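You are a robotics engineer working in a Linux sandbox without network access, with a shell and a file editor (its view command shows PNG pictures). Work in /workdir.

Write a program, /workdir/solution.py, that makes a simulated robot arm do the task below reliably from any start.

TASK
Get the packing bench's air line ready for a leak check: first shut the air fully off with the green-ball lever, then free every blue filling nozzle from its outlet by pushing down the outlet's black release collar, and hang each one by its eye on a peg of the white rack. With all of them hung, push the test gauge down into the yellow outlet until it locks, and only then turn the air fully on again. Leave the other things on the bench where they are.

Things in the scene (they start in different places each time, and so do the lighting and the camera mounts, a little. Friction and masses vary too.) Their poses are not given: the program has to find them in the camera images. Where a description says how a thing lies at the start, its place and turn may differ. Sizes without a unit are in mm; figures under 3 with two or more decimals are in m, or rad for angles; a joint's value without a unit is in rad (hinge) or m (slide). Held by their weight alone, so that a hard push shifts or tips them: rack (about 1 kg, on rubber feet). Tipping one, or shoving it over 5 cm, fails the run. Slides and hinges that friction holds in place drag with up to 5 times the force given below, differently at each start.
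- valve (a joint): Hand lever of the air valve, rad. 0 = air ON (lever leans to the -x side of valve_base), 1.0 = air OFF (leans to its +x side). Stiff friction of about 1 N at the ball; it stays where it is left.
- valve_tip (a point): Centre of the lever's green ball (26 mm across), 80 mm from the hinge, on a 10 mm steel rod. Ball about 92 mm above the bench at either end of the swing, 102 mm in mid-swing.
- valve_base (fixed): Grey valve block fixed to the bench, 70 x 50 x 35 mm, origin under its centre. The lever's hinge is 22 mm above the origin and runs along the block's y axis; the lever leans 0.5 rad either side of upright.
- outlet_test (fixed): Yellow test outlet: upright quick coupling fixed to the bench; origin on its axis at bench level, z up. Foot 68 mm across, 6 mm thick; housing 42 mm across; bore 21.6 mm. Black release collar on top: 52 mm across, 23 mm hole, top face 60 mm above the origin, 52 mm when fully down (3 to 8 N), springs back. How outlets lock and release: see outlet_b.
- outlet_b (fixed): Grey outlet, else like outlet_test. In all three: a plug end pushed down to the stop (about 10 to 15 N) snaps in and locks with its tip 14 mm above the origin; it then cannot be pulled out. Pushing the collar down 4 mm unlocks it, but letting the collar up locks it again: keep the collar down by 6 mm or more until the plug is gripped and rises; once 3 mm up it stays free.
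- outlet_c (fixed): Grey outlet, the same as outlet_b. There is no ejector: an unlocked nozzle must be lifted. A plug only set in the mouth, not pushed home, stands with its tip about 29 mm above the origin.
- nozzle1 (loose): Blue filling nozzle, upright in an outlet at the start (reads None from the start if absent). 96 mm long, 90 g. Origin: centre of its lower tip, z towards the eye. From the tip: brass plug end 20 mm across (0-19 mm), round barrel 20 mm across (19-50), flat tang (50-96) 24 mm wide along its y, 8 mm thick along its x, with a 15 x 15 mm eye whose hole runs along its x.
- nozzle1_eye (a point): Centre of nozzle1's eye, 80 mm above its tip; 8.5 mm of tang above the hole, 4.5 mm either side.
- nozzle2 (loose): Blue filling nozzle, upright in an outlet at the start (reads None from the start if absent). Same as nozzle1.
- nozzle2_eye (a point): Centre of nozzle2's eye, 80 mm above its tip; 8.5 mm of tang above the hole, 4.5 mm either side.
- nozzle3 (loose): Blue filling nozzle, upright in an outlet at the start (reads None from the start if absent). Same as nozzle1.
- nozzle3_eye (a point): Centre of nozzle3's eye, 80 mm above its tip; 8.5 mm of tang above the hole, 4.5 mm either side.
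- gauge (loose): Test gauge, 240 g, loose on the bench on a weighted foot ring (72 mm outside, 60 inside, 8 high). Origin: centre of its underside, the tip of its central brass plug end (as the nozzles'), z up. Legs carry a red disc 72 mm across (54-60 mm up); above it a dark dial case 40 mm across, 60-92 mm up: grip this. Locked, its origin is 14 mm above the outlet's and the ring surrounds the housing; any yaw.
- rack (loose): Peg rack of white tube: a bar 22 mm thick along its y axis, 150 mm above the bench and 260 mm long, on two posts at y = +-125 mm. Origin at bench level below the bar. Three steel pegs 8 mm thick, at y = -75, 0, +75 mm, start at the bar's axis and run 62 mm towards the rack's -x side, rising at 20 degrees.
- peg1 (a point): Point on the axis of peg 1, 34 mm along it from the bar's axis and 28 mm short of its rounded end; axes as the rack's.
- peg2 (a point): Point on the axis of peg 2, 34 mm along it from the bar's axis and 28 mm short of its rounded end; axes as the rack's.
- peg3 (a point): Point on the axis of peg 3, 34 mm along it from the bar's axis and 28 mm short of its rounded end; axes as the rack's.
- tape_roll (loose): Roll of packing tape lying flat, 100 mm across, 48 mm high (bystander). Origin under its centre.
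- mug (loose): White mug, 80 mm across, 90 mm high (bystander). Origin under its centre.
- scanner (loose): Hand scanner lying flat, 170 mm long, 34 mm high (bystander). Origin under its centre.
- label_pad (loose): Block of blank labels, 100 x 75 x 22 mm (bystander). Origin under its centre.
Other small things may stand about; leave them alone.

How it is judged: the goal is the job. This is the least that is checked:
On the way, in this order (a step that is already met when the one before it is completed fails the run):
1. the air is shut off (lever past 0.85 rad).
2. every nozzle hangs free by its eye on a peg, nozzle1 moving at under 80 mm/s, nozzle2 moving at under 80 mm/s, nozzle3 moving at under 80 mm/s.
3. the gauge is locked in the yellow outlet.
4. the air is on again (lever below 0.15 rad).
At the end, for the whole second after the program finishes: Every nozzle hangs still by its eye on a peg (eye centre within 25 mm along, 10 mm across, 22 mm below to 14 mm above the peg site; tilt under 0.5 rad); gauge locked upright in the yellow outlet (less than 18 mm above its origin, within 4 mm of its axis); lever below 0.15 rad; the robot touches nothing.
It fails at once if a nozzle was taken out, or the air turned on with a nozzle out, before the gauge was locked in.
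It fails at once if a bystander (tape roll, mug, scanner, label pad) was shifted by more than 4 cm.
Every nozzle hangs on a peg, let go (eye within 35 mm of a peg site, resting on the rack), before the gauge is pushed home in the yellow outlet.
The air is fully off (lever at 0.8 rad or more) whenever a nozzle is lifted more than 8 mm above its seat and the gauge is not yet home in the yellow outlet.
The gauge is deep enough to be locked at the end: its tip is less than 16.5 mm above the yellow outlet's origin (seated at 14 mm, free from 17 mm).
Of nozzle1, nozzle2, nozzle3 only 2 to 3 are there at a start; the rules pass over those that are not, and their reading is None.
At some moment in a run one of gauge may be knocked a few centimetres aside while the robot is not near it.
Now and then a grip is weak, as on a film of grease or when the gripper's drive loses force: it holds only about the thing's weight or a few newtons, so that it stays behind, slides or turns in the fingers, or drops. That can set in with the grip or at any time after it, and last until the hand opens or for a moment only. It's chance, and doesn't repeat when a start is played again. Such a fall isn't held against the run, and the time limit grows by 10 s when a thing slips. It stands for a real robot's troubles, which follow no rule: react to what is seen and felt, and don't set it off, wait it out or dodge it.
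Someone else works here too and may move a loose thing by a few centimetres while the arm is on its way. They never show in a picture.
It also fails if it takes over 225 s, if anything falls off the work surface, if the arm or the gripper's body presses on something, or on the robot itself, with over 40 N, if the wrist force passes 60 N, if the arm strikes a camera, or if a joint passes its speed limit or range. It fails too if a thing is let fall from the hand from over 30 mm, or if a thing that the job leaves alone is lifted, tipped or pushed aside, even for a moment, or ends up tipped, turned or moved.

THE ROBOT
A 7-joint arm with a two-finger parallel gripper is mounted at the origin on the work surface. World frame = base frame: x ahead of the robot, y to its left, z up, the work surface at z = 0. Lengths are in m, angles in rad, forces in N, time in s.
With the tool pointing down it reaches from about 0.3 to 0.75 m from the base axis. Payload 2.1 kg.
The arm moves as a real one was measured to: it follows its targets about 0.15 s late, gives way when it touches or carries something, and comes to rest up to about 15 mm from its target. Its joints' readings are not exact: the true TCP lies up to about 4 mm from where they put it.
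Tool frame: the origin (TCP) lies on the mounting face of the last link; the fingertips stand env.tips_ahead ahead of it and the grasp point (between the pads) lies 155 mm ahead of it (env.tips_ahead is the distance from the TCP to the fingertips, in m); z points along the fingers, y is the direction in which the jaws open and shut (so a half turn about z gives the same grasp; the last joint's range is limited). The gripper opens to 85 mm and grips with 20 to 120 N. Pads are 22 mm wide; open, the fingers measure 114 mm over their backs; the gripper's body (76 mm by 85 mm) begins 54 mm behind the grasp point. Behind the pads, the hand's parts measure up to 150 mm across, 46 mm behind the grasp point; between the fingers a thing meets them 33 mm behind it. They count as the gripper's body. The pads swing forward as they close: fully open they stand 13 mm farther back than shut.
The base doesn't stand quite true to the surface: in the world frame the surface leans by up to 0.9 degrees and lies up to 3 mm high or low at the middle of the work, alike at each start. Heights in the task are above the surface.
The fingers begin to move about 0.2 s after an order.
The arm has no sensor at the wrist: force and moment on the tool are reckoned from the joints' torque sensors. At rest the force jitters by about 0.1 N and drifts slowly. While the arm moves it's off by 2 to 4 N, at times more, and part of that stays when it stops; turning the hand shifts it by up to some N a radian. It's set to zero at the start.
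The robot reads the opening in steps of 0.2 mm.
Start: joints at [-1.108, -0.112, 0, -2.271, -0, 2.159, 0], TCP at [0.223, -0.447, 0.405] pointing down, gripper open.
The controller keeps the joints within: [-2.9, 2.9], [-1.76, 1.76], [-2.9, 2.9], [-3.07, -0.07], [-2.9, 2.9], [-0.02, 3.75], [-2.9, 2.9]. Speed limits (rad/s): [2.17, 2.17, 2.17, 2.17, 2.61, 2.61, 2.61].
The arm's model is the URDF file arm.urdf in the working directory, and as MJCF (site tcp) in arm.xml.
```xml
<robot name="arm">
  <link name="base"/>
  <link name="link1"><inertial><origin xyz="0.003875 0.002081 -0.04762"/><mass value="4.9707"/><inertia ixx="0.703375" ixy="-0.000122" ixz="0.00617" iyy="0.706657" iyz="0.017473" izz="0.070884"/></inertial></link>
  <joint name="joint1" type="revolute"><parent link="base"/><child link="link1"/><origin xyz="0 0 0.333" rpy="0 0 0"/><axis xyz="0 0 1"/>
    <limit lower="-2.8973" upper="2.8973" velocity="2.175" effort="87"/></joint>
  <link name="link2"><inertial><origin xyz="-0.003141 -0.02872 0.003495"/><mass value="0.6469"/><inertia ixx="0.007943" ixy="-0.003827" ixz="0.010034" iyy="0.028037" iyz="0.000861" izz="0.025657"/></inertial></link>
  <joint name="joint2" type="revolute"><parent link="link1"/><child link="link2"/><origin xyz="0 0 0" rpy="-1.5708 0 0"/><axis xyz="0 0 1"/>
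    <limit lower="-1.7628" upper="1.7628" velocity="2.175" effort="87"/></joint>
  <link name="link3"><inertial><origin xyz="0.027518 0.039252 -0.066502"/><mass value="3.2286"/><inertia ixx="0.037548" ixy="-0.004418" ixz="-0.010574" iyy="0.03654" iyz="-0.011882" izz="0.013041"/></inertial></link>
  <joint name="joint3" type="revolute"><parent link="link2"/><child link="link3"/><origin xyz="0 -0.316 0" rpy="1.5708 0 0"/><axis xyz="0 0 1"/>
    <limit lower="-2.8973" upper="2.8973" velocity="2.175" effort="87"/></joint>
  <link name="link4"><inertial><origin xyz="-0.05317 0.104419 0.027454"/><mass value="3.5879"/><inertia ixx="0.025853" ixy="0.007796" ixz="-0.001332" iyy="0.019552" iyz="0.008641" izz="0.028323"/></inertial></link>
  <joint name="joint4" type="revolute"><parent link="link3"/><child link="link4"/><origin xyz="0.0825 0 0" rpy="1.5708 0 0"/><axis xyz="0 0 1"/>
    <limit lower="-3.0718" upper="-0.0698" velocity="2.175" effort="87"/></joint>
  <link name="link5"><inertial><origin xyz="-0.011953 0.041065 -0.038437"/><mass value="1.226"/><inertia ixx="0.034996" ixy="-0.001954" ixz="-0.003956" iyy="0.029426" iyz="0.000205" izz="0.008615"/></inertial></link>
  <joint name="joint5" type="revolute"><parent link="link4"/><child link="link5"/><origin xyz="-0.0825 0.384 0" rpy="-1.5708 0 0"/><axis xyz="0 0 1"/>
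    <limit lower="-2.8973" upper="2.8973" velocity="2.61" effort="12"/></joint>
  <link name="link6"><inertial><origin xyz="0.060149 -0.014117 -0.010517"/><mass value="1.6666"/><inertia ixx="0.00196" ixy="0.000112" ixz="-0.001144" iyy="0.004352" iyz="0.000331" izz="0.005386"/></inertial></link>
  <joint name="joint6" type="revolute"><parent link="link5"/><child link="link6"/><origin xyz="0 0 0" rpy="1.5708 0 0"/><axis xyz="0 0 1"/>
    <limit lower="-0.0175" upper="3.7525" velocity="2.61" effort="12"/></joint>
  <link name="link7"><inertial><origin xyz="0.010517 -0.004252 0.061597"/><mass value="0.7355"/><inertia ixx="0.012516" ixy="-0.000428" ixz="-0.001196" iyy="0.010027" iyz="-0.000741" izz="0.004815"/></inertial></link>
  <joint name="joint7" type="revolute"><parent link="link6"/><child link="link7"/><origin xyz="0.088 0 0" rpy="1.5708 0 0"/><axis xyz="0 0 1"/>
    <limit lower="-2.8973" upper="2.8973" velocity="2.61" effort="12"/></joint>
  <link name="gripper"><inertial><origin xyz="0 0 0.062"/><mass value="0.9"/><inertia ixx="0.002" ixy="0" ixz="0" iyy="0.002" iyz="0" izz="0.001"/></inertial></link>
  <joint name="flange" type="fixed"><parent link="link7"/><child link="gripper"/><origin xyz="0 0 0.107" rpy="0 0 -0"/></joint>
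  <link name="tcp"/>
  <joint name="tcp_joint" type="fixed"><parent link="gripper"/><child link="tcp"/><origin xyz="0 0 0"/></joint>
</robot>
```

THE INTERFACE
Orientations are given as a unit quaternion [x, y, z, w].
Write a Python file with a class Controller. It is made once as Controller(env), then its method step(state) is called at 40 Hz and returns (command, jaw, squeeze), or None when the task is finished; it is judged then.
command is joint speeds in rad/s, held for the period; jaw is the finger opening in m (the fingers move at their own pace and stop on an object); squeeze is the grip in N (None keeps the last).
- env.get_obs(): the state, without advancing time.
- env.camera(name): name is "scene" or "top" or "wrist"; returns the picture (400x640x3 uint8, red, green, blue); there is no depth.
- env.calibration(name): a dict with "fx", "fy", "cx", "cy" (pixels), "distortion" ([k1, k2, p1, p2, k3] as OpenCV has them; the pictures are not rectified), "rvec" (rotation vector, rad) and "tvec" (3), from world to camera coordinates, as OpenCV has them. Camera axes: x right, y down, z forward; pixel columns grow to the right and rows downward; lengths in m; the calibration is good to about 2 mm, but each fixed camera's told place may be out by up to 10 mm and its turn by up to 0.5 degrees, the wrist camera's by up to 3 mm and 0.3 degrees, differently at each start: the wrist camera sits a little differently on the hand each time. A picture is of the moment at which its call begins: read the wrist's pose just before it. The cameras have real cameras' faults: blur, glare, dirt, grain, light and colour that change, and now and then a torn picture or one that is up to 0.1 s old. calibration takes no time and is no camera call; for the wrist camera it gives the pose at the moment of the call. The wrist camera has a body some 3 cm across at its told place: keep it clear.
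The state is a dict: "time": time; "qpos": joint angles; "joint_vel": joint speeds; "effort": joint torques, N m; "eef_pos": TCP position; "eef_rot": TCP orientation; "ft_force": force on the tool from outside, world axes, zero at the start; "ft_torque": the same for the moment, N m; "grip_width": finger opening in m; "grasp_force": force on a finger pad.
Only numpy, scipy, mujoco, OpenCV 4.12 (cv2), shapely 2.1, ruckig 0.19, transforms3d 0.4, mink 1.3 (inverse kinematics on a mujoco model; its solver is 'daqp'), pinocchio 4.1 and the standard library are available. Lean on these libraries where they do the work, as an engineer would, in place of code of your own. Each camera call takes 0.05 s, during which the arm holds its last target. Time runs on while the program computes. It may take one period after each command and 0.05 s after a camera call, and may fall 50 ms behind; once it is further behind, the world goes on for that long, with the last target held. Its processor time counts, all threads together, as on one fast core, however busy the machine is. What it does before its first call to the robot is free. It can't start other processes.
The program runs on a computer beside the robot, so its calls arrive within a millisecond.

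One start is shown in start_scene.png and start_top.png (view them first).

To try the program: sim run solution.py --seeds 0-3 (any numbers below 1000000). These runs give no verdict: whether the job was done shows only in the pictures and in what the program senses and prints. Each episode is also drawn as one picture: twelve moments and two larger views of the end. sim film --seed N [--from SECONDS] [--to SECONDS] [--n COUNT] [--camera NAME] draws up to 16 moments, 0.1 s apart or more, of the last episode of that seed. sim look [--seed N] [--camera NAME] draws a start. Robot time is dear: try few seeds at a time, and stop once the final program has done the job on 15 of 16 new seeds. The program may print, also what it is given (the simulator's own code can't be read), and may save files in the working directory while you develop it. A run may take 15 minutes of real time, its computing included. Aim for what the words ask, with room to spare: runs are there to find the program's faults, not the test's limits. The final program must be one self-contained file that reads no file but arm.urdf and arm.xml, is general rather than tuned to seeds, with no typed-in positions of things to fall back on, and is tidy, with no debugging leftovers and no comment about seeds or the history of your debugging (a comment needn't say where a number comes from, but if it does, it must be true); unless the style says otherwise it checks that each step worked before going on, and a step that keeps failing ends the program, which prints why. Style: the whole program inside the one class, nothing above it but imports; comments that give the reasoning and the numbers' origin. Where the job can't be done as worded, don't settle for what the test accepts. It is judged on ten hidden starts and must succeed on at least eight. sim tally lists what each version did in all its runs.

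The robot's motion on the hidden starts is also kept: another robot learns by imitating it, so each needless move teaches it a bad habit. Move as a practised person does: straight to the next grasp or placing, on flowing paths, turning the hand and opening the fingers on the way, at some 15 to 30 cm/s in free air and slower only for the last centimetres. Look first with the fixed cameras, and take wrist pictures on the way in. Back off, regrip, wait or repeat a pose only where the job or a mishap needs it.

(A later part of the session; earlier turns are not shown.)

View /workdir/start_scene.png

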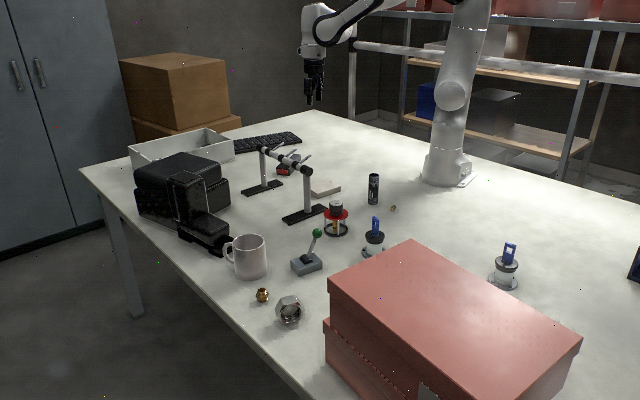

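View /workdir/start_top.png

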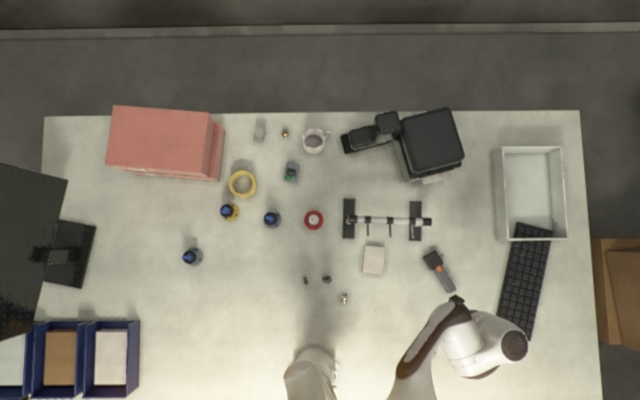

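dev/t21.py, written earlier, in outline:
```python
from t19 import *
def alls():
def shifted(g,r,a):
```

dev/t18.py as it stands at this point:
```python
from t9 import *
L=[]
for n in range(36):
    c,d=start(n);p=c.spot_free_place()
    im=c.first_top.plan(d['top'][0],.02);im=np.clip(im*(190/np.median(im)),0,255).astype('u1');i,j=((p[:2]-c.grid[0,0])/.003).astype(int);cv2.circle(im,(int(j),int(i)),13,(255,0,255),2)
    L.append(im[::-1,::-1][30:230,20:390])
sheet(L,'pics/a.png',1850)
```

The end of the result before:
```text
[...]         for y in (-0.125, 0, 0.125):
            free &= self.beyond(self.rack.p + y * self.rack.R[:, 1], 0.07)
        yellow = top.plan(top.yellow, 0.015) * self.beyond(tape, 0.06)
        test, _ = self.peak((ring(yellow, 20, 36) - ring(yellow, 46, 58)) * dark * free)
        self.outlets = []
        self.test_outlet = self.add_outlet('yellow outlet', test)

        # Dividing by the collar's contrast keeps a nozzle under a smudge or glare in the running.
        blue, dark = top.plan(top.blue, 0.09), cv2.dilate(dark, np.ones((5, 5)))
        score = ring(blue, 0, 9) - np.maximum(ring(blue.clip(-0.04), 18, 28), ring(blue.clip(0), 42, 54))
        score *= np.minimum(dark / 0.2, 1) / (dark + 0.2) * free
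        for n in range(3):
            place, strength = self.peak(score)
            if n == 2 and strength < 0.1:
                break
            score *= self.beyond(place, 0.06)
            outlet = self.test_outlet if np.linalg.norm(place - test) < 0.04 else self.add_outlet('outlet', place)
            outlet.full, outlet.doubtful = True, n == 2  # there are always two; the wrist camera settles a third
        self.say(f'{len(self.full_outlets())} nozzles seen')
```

```bash
cd /workdir && cat > dev/t22.py <<'E'
from t21 import *
import os
if not os.path.exists('data/allc.pkl'):
    D=[]
    for n,c,im in alls():
        D.append((n,im,c.rack.p,c.rack.R,c.gauge.p,c.lever.p-c.swing(0),c.test_outlet.p,[o.p for o in c.full_outlets()],(c.env.calibration('top'))))
    pickle.dump(D,open('data/allc.pkl','wb'))
D=pickle.load(open('data/allc.pkl','rb'))
c=Controller(Record(tips_ahead=.1734));ring=c.ring
L=[];R=[]
for n,im,rp,rR,gp,block,test,old,cal in D:
    c.env=Record(camera=lambda k:im,calibration=lambda k:cal,get_obs=lambda:0);top=c.top_view()
    yellow = top.plan(top.yellow, 0.04)
    tape, _ = c.peak(ring(yellow, 38, 50) - np.maximum(ring(yellow, 0, 24), ring(yellow, 58, 68)))
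    free = c.in_reach & c.beyond(tape, 0.07) & c.beyond(gp, 0.05) & c.beyond(block, 0.05)&~c.beyond(np.zeros(2),.725)&c.beyond(np.array([.223,-.447]),.15)
    x,y=np.moveaxis(abs((c.grid-rp[:2])@rR[:2,:2]),2,0)
    free&=(x>.09)|(y>.175)
    g=cv2.blur(top.plan(top.grey,.055),(2,2))
    steps=np.array([shifted(g,42,a)-shifted(g,20,a) for a in np.arange(12)*np.pi/6])
    sc=(steps/(.12+abs(steps))).mean(0)
    blue=top.plan(top.blue,.09);b=ring(blue,0,9)-ring(blue,18,28)
    dark=(ring(g,40,50)-ring(g,8,22)).clip(0)
    s=sc*free*c.beyond(test,.06);P=[test[:2]];V=[]
    for k in range(3):
        p,v=c.peak(s);s=s*c.beyond(p,.06);P.append(p);V.append(v)
    def bl(p):
        m=~c.beyond(p,.012);return (b[m].max())/(dark[m].max()+.05)
    B=[bl(p) for p in P]
    miss=[o[:2] for o in old if min(np.linalg.norm(o[:2]-p) for p in P[:3])>.03]
    R.append((n,V,B))
    if V[1]-V[2]<.12 or miss:print(n,np.array(V),np.array(B),P[2],P[3],miss)
    p=top.plan(im,.05);p=np.clip(p*(190/np.median(p)),0,255).astype('u1')
    for k,x in enumerate(P[:3]):
        i,j=((x-c.grid[0,0])/.003).astype(int);cv2.circle(p,(int(j),int(i)),16,(255,0,255) if k else (0,200,0),2)
    p=cv2.resize(p[::-1,::-1][40:210,50:380],None,fx=.64,fy=.64,interpolation=cv2.INTER_AREA);cv2.putText(p,str(n),(3,14),0,.5,(255,0,255),2);L.append(p)
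sheet(L,'pics/a.png',1900)
print(np.sort([sorted(r[2][:3])[0] for r in R]));print(np.sort([sorted(r[2][:3])[1] for r in R])[:20])
print([(r[0],round(min(r[2][:3]),2)) for r in R if .03<min(r[2][:3])<.2])
E
python3 dev/t22.py
```

View /workdir/pics/a.png

```text
0 [0.76 0.72 0.66] [0.39 0.42 0.1  0.1 ] [ 0.42 -0.28] [0.47 0.09] []
1 [0.79 0.79 0.76] [ 0.5   0.49 -0.07  0.06] [0.45 0.4 ] [ 0.48 -0.35] []
2 [0.82 0.81 0.78] [0.39 0.33 0.01 0.09] [0.6  0.29] [ 0.46 -0.3 ] []
3 [0.8  0.8  0.73] [0.09 0.34 0.41 0.1 ] [0.53 0.18] [ 0.44 -0.34] []
4 [0.82 0.81 0.8 ] [0.53 0.32 0.07 0.28] [ 0.46 -0.32] [0.37 0.22] [array([0.36, 0.22])]
5 [0.79 0.75 0.72] [0.46 0.33 0.07 0.28] [ 0.41 -0.34] [0.41 0.41] [array([0.4 , 0.43])]
6 [0.83 0.82 0.78] [0.48 0.35 0.36 0.1 ] [0.51 0.25] [ 0.41 -0.31] []
7 [0.82 0.81 0.77] [ 0.59 -0.01  0.39  0.08] [0.56 0.24] [ 0.46 -0.32] []
8 [0.8  0.8  0.78] [0.46 0.05 0.38 0.39] [0.57 0.24] [0.48 0.36] [array([0.47, 0.36])]
9 [0.78 0.78 0.76] [0.52 0.39 0.09 0.31] [ 0.44 -0.31] [0.43 0.29] [array([0.42, 0.31])]
10 [0.81 0.8  0.77] [0.49 0.39 0.03 0.1 ] [0.59 0.34] [ 0.43 -0.3 ] []
11 [0.75 0.71 0.66] [0.64 0.26 0.39 0.1 ] [0.49 0.31] [ 0.37 -0.27] []
12 [0.79 0.76 0.73] [0.64 0.4  0.46 0.09] [0.41 0.36] [ 0.41 -0.43] []
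13 [0.77 0.77 0.77] [0.39 0.31 0.04 0.1 ] [0.56 0.37] [ 0.44 -0.35] []
14 [0.83 0.79 0.74] [0.23 0.42 0.35 0.08] [0.42 0.46] [ 0.45 -0.3 ] []
15 [0.8  0.8  0.78] [ 0.47  0.43 -0.01  0.08] [0.45 0.23] [ 0.4  -0.27] []
16 [0.81 0.77 0.75] [0.16 0.47 0.53 0.08] [0.5  0.31] [ 0.43 -0.29] []
17 [0.81 0.8  0.79] [ 0.31  0.3  -0.    0.07] [0.56 0.34] [ 0.47 -0.33] []
18 [0.8 0.8 0.8] [0.63 0.04 0.11 0.4 ] [ 0.42 -0.35] [0.39 0.35] [array([0.39, 0.36])]
19 [0.81 0.79 0.74] [0.58 0.   0.36 0.05] [0.37 0.29] [ 0.5  -0.33] []
20 [0.77 0.74 0.73] [0.48 0.59 0.03 0.11] [0.38 0.33] [ 0.5  -0.33] []
21 [0.82 0.81 0.74] [0.44 0.33 0.33 0.1 ] [0.59 0.18] [ 0.38 -0.4 ] []
22 [0.81 0.75 0.7 ] [0.41 0.34 0.5  0.16] [0.55 0.31] [0.65 0.2 ] []
23 [0.8  0.76 0.74] [ 0.7  -0.02  0.49  0.08] [0.52 0.42] [ 0.42 -0.35] []
24 [0.8  0.79 0.78] [0.55 0.34 0.26 0.08] [0.44 0.43] [ 0.45 -0.44] []
25 [0.79 0.78 0.72] [0.43 0.01 0.3  0.1 ] [0.45 0.37] [ 0.46 -0.32] []
26 [0.82 0.8  0.78] [0.39 0.28 0.27 0.08] [0.42 0.44] [ 0.41 -0.3 ] []
27 [0.79 0.78 0.75] [0.17 0.36 0.38 0.1 ] [0.56 0.25] [ 0.5  -0.31] []
28 [0.81 0.79 0.72] [0.54 0.37 0.03 0.1 ] [0.4  0.18] [ 0.44 -0.29] []
29 [0.82 0.76 0.71] [0.36 0.35 0.07 0.35] [ 0.5  -0.36] [0.62 0.29] [array([0.63, 0.31])]
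30 [0.81 0.79 0.77] [0.57 0.35 0.38 0.08] [0.4  0.24] [ 0.39 -0.32] []
31 [0.77 0.76 0.75] [0.58 0.11 0.35 0.48] [0.41 0.27] [0.51 0.25] [array([0.51, 0.25])]
32 [0.77 0.75 0.73] [ 0.2  -0.07  0.06  0.29] [ 0.44 -0.31] [0.5  0.28] [array([0.5, 0.3])]
33 [0.8  0.8  0.77] [0.52 0.   0.34 0.1 ] [0.47 0.28] [ 0.37 -0.24] []
34 [0.82 0.78 0.77] [0.57 0.44 0.42 0.1 ] [0.5  0.31] [ 0.46 -0.33] []
35 [0.82 0.79 0.79] [0.48 0.38 0.01 0.09] [0.47 0.43] [ 0.42 -0.36] []
102 [0.8  0.78 0.72] [0.43 0.39 0.36 0.07] [0.38 0.31] [ 0.46 -0.3 ] []
300 [0.82 0.8  0.74] [0.22 0.25 0.26 0.08] [0.41 0.42] [ 0.41 -0.32] []
301 [0.8  0.79 0.74] [0.17 0.35 0.27 0.07] [0.42 0.37] [ 0.38 -0.27] []
303 [0.8  0.79 0.75] [ 0.54 -0.01  0.42  0.11] [0.6  0.18] [ 0.37 -0.35] []
304 [0.77 0.75 0.71] [0.41 0.01 0.09 0.48] [ 0.48 -0.33] [0.56 0.24] [array([0.56, 0.25])]
305 [0.81 0.8  0.8 ] [0.62 0.46 0.02 0.08] [0.53 0.34] [ 0.48 -0.31] []
306 [0.79 0.76 0.74] [0.64 0.31 0.06 0.26] [ 0.43 -0.32] [0.56 0.39] [array([0.56, 0.4 ])]
307 [0.81 0.79 0.75] [0.49 0.01 0.35 0.08] [0.56 0.38] [ 0.38 -0.37] []
308 [0.81 0.79 0.76] [ 0.51  0.41 -0.01  0.09] [0.47 0.46] [ 0.4  -0.36] []
309 [0.82 0.8  0.75] [0.51 0.41 0.32 0.08] [0.53 0.39] [ 0.47 -0.31] []
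310 [0.8  0.76 0.74] [0.53 0.03 0.07 0.56] [ 0.51 -0.33] [0.58 0.44] [array([0.58, 0.45])]
311 [0.81 0.78 0.78] [0.48 0.01 0.09 0.38] [ 0.44 -0.31] [0.46 0.27] [array([0.46, 0.27])]
312 [0.81 0.8  0.77] [0.49 0.28 0.31 0.08] [0.59 0.37] [ 0.29 -0.17] []
313 [0.82 0.79 0.75] [0.61 0.41 0.02 0.1 ] [0.42 0.45] [ 0.39 -0.29] []
315 [0.81 0.78 0.78] [0.52 0.   0.37 0.08] [0.51 0.44] [ 0.48 -0.29] []
316 [0.8  0.78 0.76] [0.61 0.41 0.01 0.08] [0.47 0.37] [ 0.43 -0.32] []
317 [0.77 0.74 0.73] [-0.06  0.03  0.36  0.64] [0.44 0.21] [0.44 0.11] [array([0.44, 0.11]), array([ 0.43, -0.25])]
318 [0.8  0.78 0.72] [0.67 0.   0.3  0.09] [0.43 0.39] [ 0.46 -0.31] []
319 [0.82 0.79 0.77] [0.54 0.34 0.09 0.4 ] [ 0.44 -0.31] [0.59 0.36] [array([0.59, 0.36])]
320 [0.72 0.72 0.65] [0.39 0.02 0.4  0.13] [0.43 0.28] [ 0.43 -0.36] []
321 [0.8  0.79 0.77] [0.17 0.32 0.36 0.08] [0.5  0.16] [ 0.44 -0.36] []
322 [0.81 0.8  0.75] [ 0.43  0.35 -0.02  0.07] [0.6  0.14] [ 0.44 -0.3 ] []
324 [0.79 0.78 0.74] [0.08 0.39 0.43 0.11] [0.45 0.18] [ 0.43 -0.35] []
325 [0.8  0.77 0.72] [0.62 0.46 0.45 0.05] [0.42 0.32] [ 0.37 -0.43] []
326 [0.79 0.78 0.77] [ 0.55 -0.    0.49  0.07] [0.49 0.3 ] [ 0.47 -0.37] []
327 [0.81 0.78 0.74] [0.63 0.41 0.41 0.11] [0.43 0.32] [ 0.48 -0.32] []
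328 [0.8  0.78 0.74] [ 0.46 -0.06  0.33  0.02] [0.52 0.31] [ 0.47 -0.35] []
329 [0.8  0.78 0.69] [0.46 0.36 0.36 0.1 ] [0.52 0.36] [ 0.44 -0.32] []
330 [0.8  0.77 0.71] [0.53 0.42 0.43 0.12] [0.57 0.37] [ 0.41 -0.22] []
331 [0.8  0.78 0.76] [0.08 0.35 0.32 0.07] [0.53 0.25] [ 0.42 -0.36] []
332 [0.8  0.78 0.74] [0.48 0.35 0.01 0.07] [0.46 0.46] [ 0.44 -0.3 ] []
333 [0.8  0.78 0.77] [0.5  0.01 0.38 0.07] [0.56 0.34] [ 0.39 -0.33] []
334 [0.8  0.78 0.77] [0.71 0.5  0.09 0.53] [ 0.41 -0.32] [0.57 0.42] [array([0.57, 0.42])]
335 [0.81 0.81 0.78] [0.35 0.32 0.38 0.06] [0.49 0.23] [ 0.38 -0.29] []
336 [0.82 0.8  0.8 ] [0.49 0.34 0.09 0.37] [ 0.46 -0.36] [0.56 0.23] [array([0.56, 0.24])]
337 [0.75 0.75 0.74] [0.38 0.11 0.35 0.36] [0.45 0.19] [0.55 0.23] [array([0.55, 0.24])]
338 [0.8  0.79 0.74] [0.07 0.36 0.35 0.09] [0.5  0.14] [ 0.41 -0.29] []
339 [0.81 0.78 0.74] [0.14 0.43 0.29 0.1 ] [0.54 0.28] [ 0.41 -0.32] [array([ 0.41, -0.38])]
340 [0.74 0.73 0.68] [0.48 0.09 0.34 0.16] [0.39 0.2 ] [0.47 0.3 ] [array([0.47, 0.32])]
341 [0.81 0.8  0.73] [0.52 0.32 0.35 0.08] [0.43 0.43] [ 0.41 -0.28] []
343 [0.8  0.77 0.75] [0.71 0.45 0.48 0.  ] [0.57 0.19] [ 0.72 -0.08] []
344 [0.81 0.79 0.79] [0.51 0.36 0.02 0.08] [0.41 0.3 ] [ 0.53 -0.25] []
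345 [0.79 0.75 0.75] [0.54 0.42 0.03 0.09] [0.58 0.4 ] [ 0.45 -0.29] []
346 [0.75 0.74 0.72] [0.39 0.26 0.1  0.26] [ 0.34 -0.2 ] [0.58 0.42] [array([0.57, 0.43])]
347 [0.73 0.69 0.67] [0.45 0.38 0.09 0.36] [ 0.39 -0.4 ] [0.57 0.27] [array([0.58, 0.28])]
348 [0.74 0.73 0.7 ] [0.19 0.31 0.35 0.1 ] [0.59 0.19] [ 0.45 -0.34] []
349 [0.82 0.8  0.77] [0.44 0.32 0.36 0.09] [0.43 0.4 ] [ 0.53 -0.43] []
350 [0.81 0.77 0.76] [0.56 0.44 0.35 0.09] [0.59 0.4 ] [ 0.42 -0.33] []
351 [0.85 0.82 0.79] [ 0.41 -0.01  0.41  0.1 ] [0.42 0.33] [ 0.41 -0.28] []
352 [0.81 0.81 0.77] [0.17 0.33 0.39 0.07] [0.56 0.16] [ 0.45 -0.32] []
354 [0.83 0.82 0.77] [0.39 0.32 0.32 0.08] [0.57 0.35] [ 0.48 -0.3 ] []
355 [0.77 0.73 0.72] [0.62 0.01 0.52 0.06] [0.43 0.21] [ 0.45 -0.32] []
356 [0.82 0.81 0.74] [0.49 0.44 0.39 0.12] [0.5  0.29] [ 0.44 -0.29] []
357 [0.77 0.73 0.73] [0.19 0.4  0.33 0.11] [0.47 0.33] [ 0.41 -0.3 ] []
358 [0.78 0.74 0.63] [0.19 0.24 0.04 0.51] [ 0.36 -0.38] [0.6  0.29] [array([0.6 , 0.31]), array([ 0.48, -0.42])]
359 [0.83 0.79 0.74] [0.63 0.35 0.43 0.1 ] [0.39 0.31] [ 0.47 -0.38] []
360 [0.83 0.81 0.72] [0.4  0.34 0.34 0.07] [0.42 0.37] [ 0.43 -0.35] []
361 [0.8  0.8  0.77] [0.54 0.38 0.31 0.07] [0.45 0.26] [ 0.46 -0.34] []
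362 [0.8  0.8  0.75] [0.47 0.03 0.34 0.1 ] [0.37 0.37] [ 0.41 -0.29] []
363 [0.75 0.73 0.71] [0.55 0.37 0.05 0.1 ] [0.41 0.45] [ 0.41 -0.22] []
365 [0.79 0.78 0.72] [0.57 0.33 0.37 0.1 ] [0.54 0.42] [ 0.4  -0.35] []
366 [0.81 0.8  0.77] [0.56 0.34 0.01 0.1 ] [0.49 0.3 ] [ 0.39 -0.29] []
367 [0.79 0.78 0.77] [ 0.32 -0.08  0.08  0.06] [0.4  0.28] [ 0.43 -0.32] [array([ 0.44, -0.38])]
368 [0.78 0.75 0.74] [0.57 0.63 0.06 0.43] [ 0.45 -0.3 ] [0.41 0.43] [array([0.42, 0.43])]
369 [0.82 0.81 0.75] [0.48 0.   0.31 0.08] [0.41 0.13] [ 0.51 -0.35] []
370 [0.79 0.76 0.76] [0.56 0.25 0.09 0.14] [ 0.47 -0.32] [0.43 0.42] [array([0.42, 0.44])]
371 [0.79 0.78 0.69] [ 0.58  0.26 -0.08  0.08] [0.41 0.24] [ 0.48 -0.29] []
372 [0.79 0.79 0.74] [0.49 0.4  0.44 0.09] [0.4  0.28] [ 0.47 -0.34] []
373 [0.78 0.76 0.76] [0.55 0.44 0.02 0.08] [0.51 0.28] [ 0.4  -0.33] []
374 [0.8  0.8  0.77] [0.38 0.01 0.31 0.08] [0.54 0.28] [ 0.37 -0.22] []
375 [0.77 0.76 0.72] [0.53 0.31 0.29 0.11] [0.4  0.19] [ 0.46 -0.32] []
376 [0.82 0.81 0.76] [0.59 0.36 0.02 0.11] [0.37 0.26] [ 0.47 -0.31] []
377 [0.83 0.79 0.75] [0.45 0.32 0.02 0.11] [0.39 0.42] [ 0.48 -0.34] []
378 [0.78 0.76 0.75] [ 0.83  0.43 -0.07  0.07] [0.42 0.33] [ 0.44 -0.32] []
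379 [0.81 0.78 0.74] [0.57 0.41 0.42 0.1 ] [0.51 0.35] [ 0.41 -0.24] []
[-0.08 -0.08 -0.07 -0.07 -0.07 -0.06 -0.06 -0.02 -0.02 -0.01 -0.01 -0.01 -0.01 -0.01 -0.01 -0.   -0.    0.    0.    0.    0.    0.    0.01  0.01  0.01  0.01  0.01  0.01  0.01  0.01  0.01  0.01  0.01  0.01  0.02  0.02
  0.02  0.02  0.02  0.02  0.02  0.03  0.03  0.03  0.03  0.03  0.03  0.04  0.04  0.04  0.05  0.05  0.06  0.06  0.07  0.07  0.07  0.07  0.08  0.08  0.09  0.09  0.09  0.09  0.09  0.09  0.09  0.09  0.1   0.1   0.11  0.11
  0.14  0.16  0.17  0.17  0.17  0.17  0.19  0.19  0.22  0.22  0.23  0.26  0.26  0.26  0.27  0.28  0.29  0.31  0.32  0.32  0.32  0.32  0.32  0.33  0.33  0.33  0.34  0.34  0.34  0.35  0.35  0.35  0.35  0.36  0.36  0.39
  0.4   0.4   0.41  0.41  0.42  0.42  0.45  0.45  0.46]
[0.03 0.06 0.07 0.08 0.09 0.09 0.11 0.19 0.25 0.25 0.26 0.26 0.27 0.28 0.29 0.3  0.3  0.3  0.31 0.31]
[(0, np.float32(0.1)), (3, np.float32(0.09)), (4, np.float32(0.07)), (5, np.float32(0.07)), (8, np.float32(0.05)), (9, np.float32(0.09)), (13, np.float32(0.04)), (16, np.float32(0.16)), (18, np.float32(0.04)), (27, np.float32(0.17)), (28, np.float32(0.03)), (29, np.float32(0.07)), (31, np.float32(0.11)), (301, np.float32(0.17)), (306, np.float32(0.06)), (319, np.float32(0.09)), (321, np.float32(0.17)), (324, np.float32(0.08)), (331, np.float32(0.08)), (334, np.float32(0.09)), (336, np.float32(0.09)), (337, np.float32(0.11)), (338, np.float32(0.07)), (339, np.float32(0.14)), (340, np.float32(0.09)), (346, np.float32(0.1)), (347, np.float32(0.09)), (348, np.float32(0.19)), (352, np.float32(0.17)), (357, np.float32(0.19)), (358, np.float32(0.04)), (363, np.float32(0.05)), (368, np.float32(0.06)), (370, np.float32(0.09))]
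```

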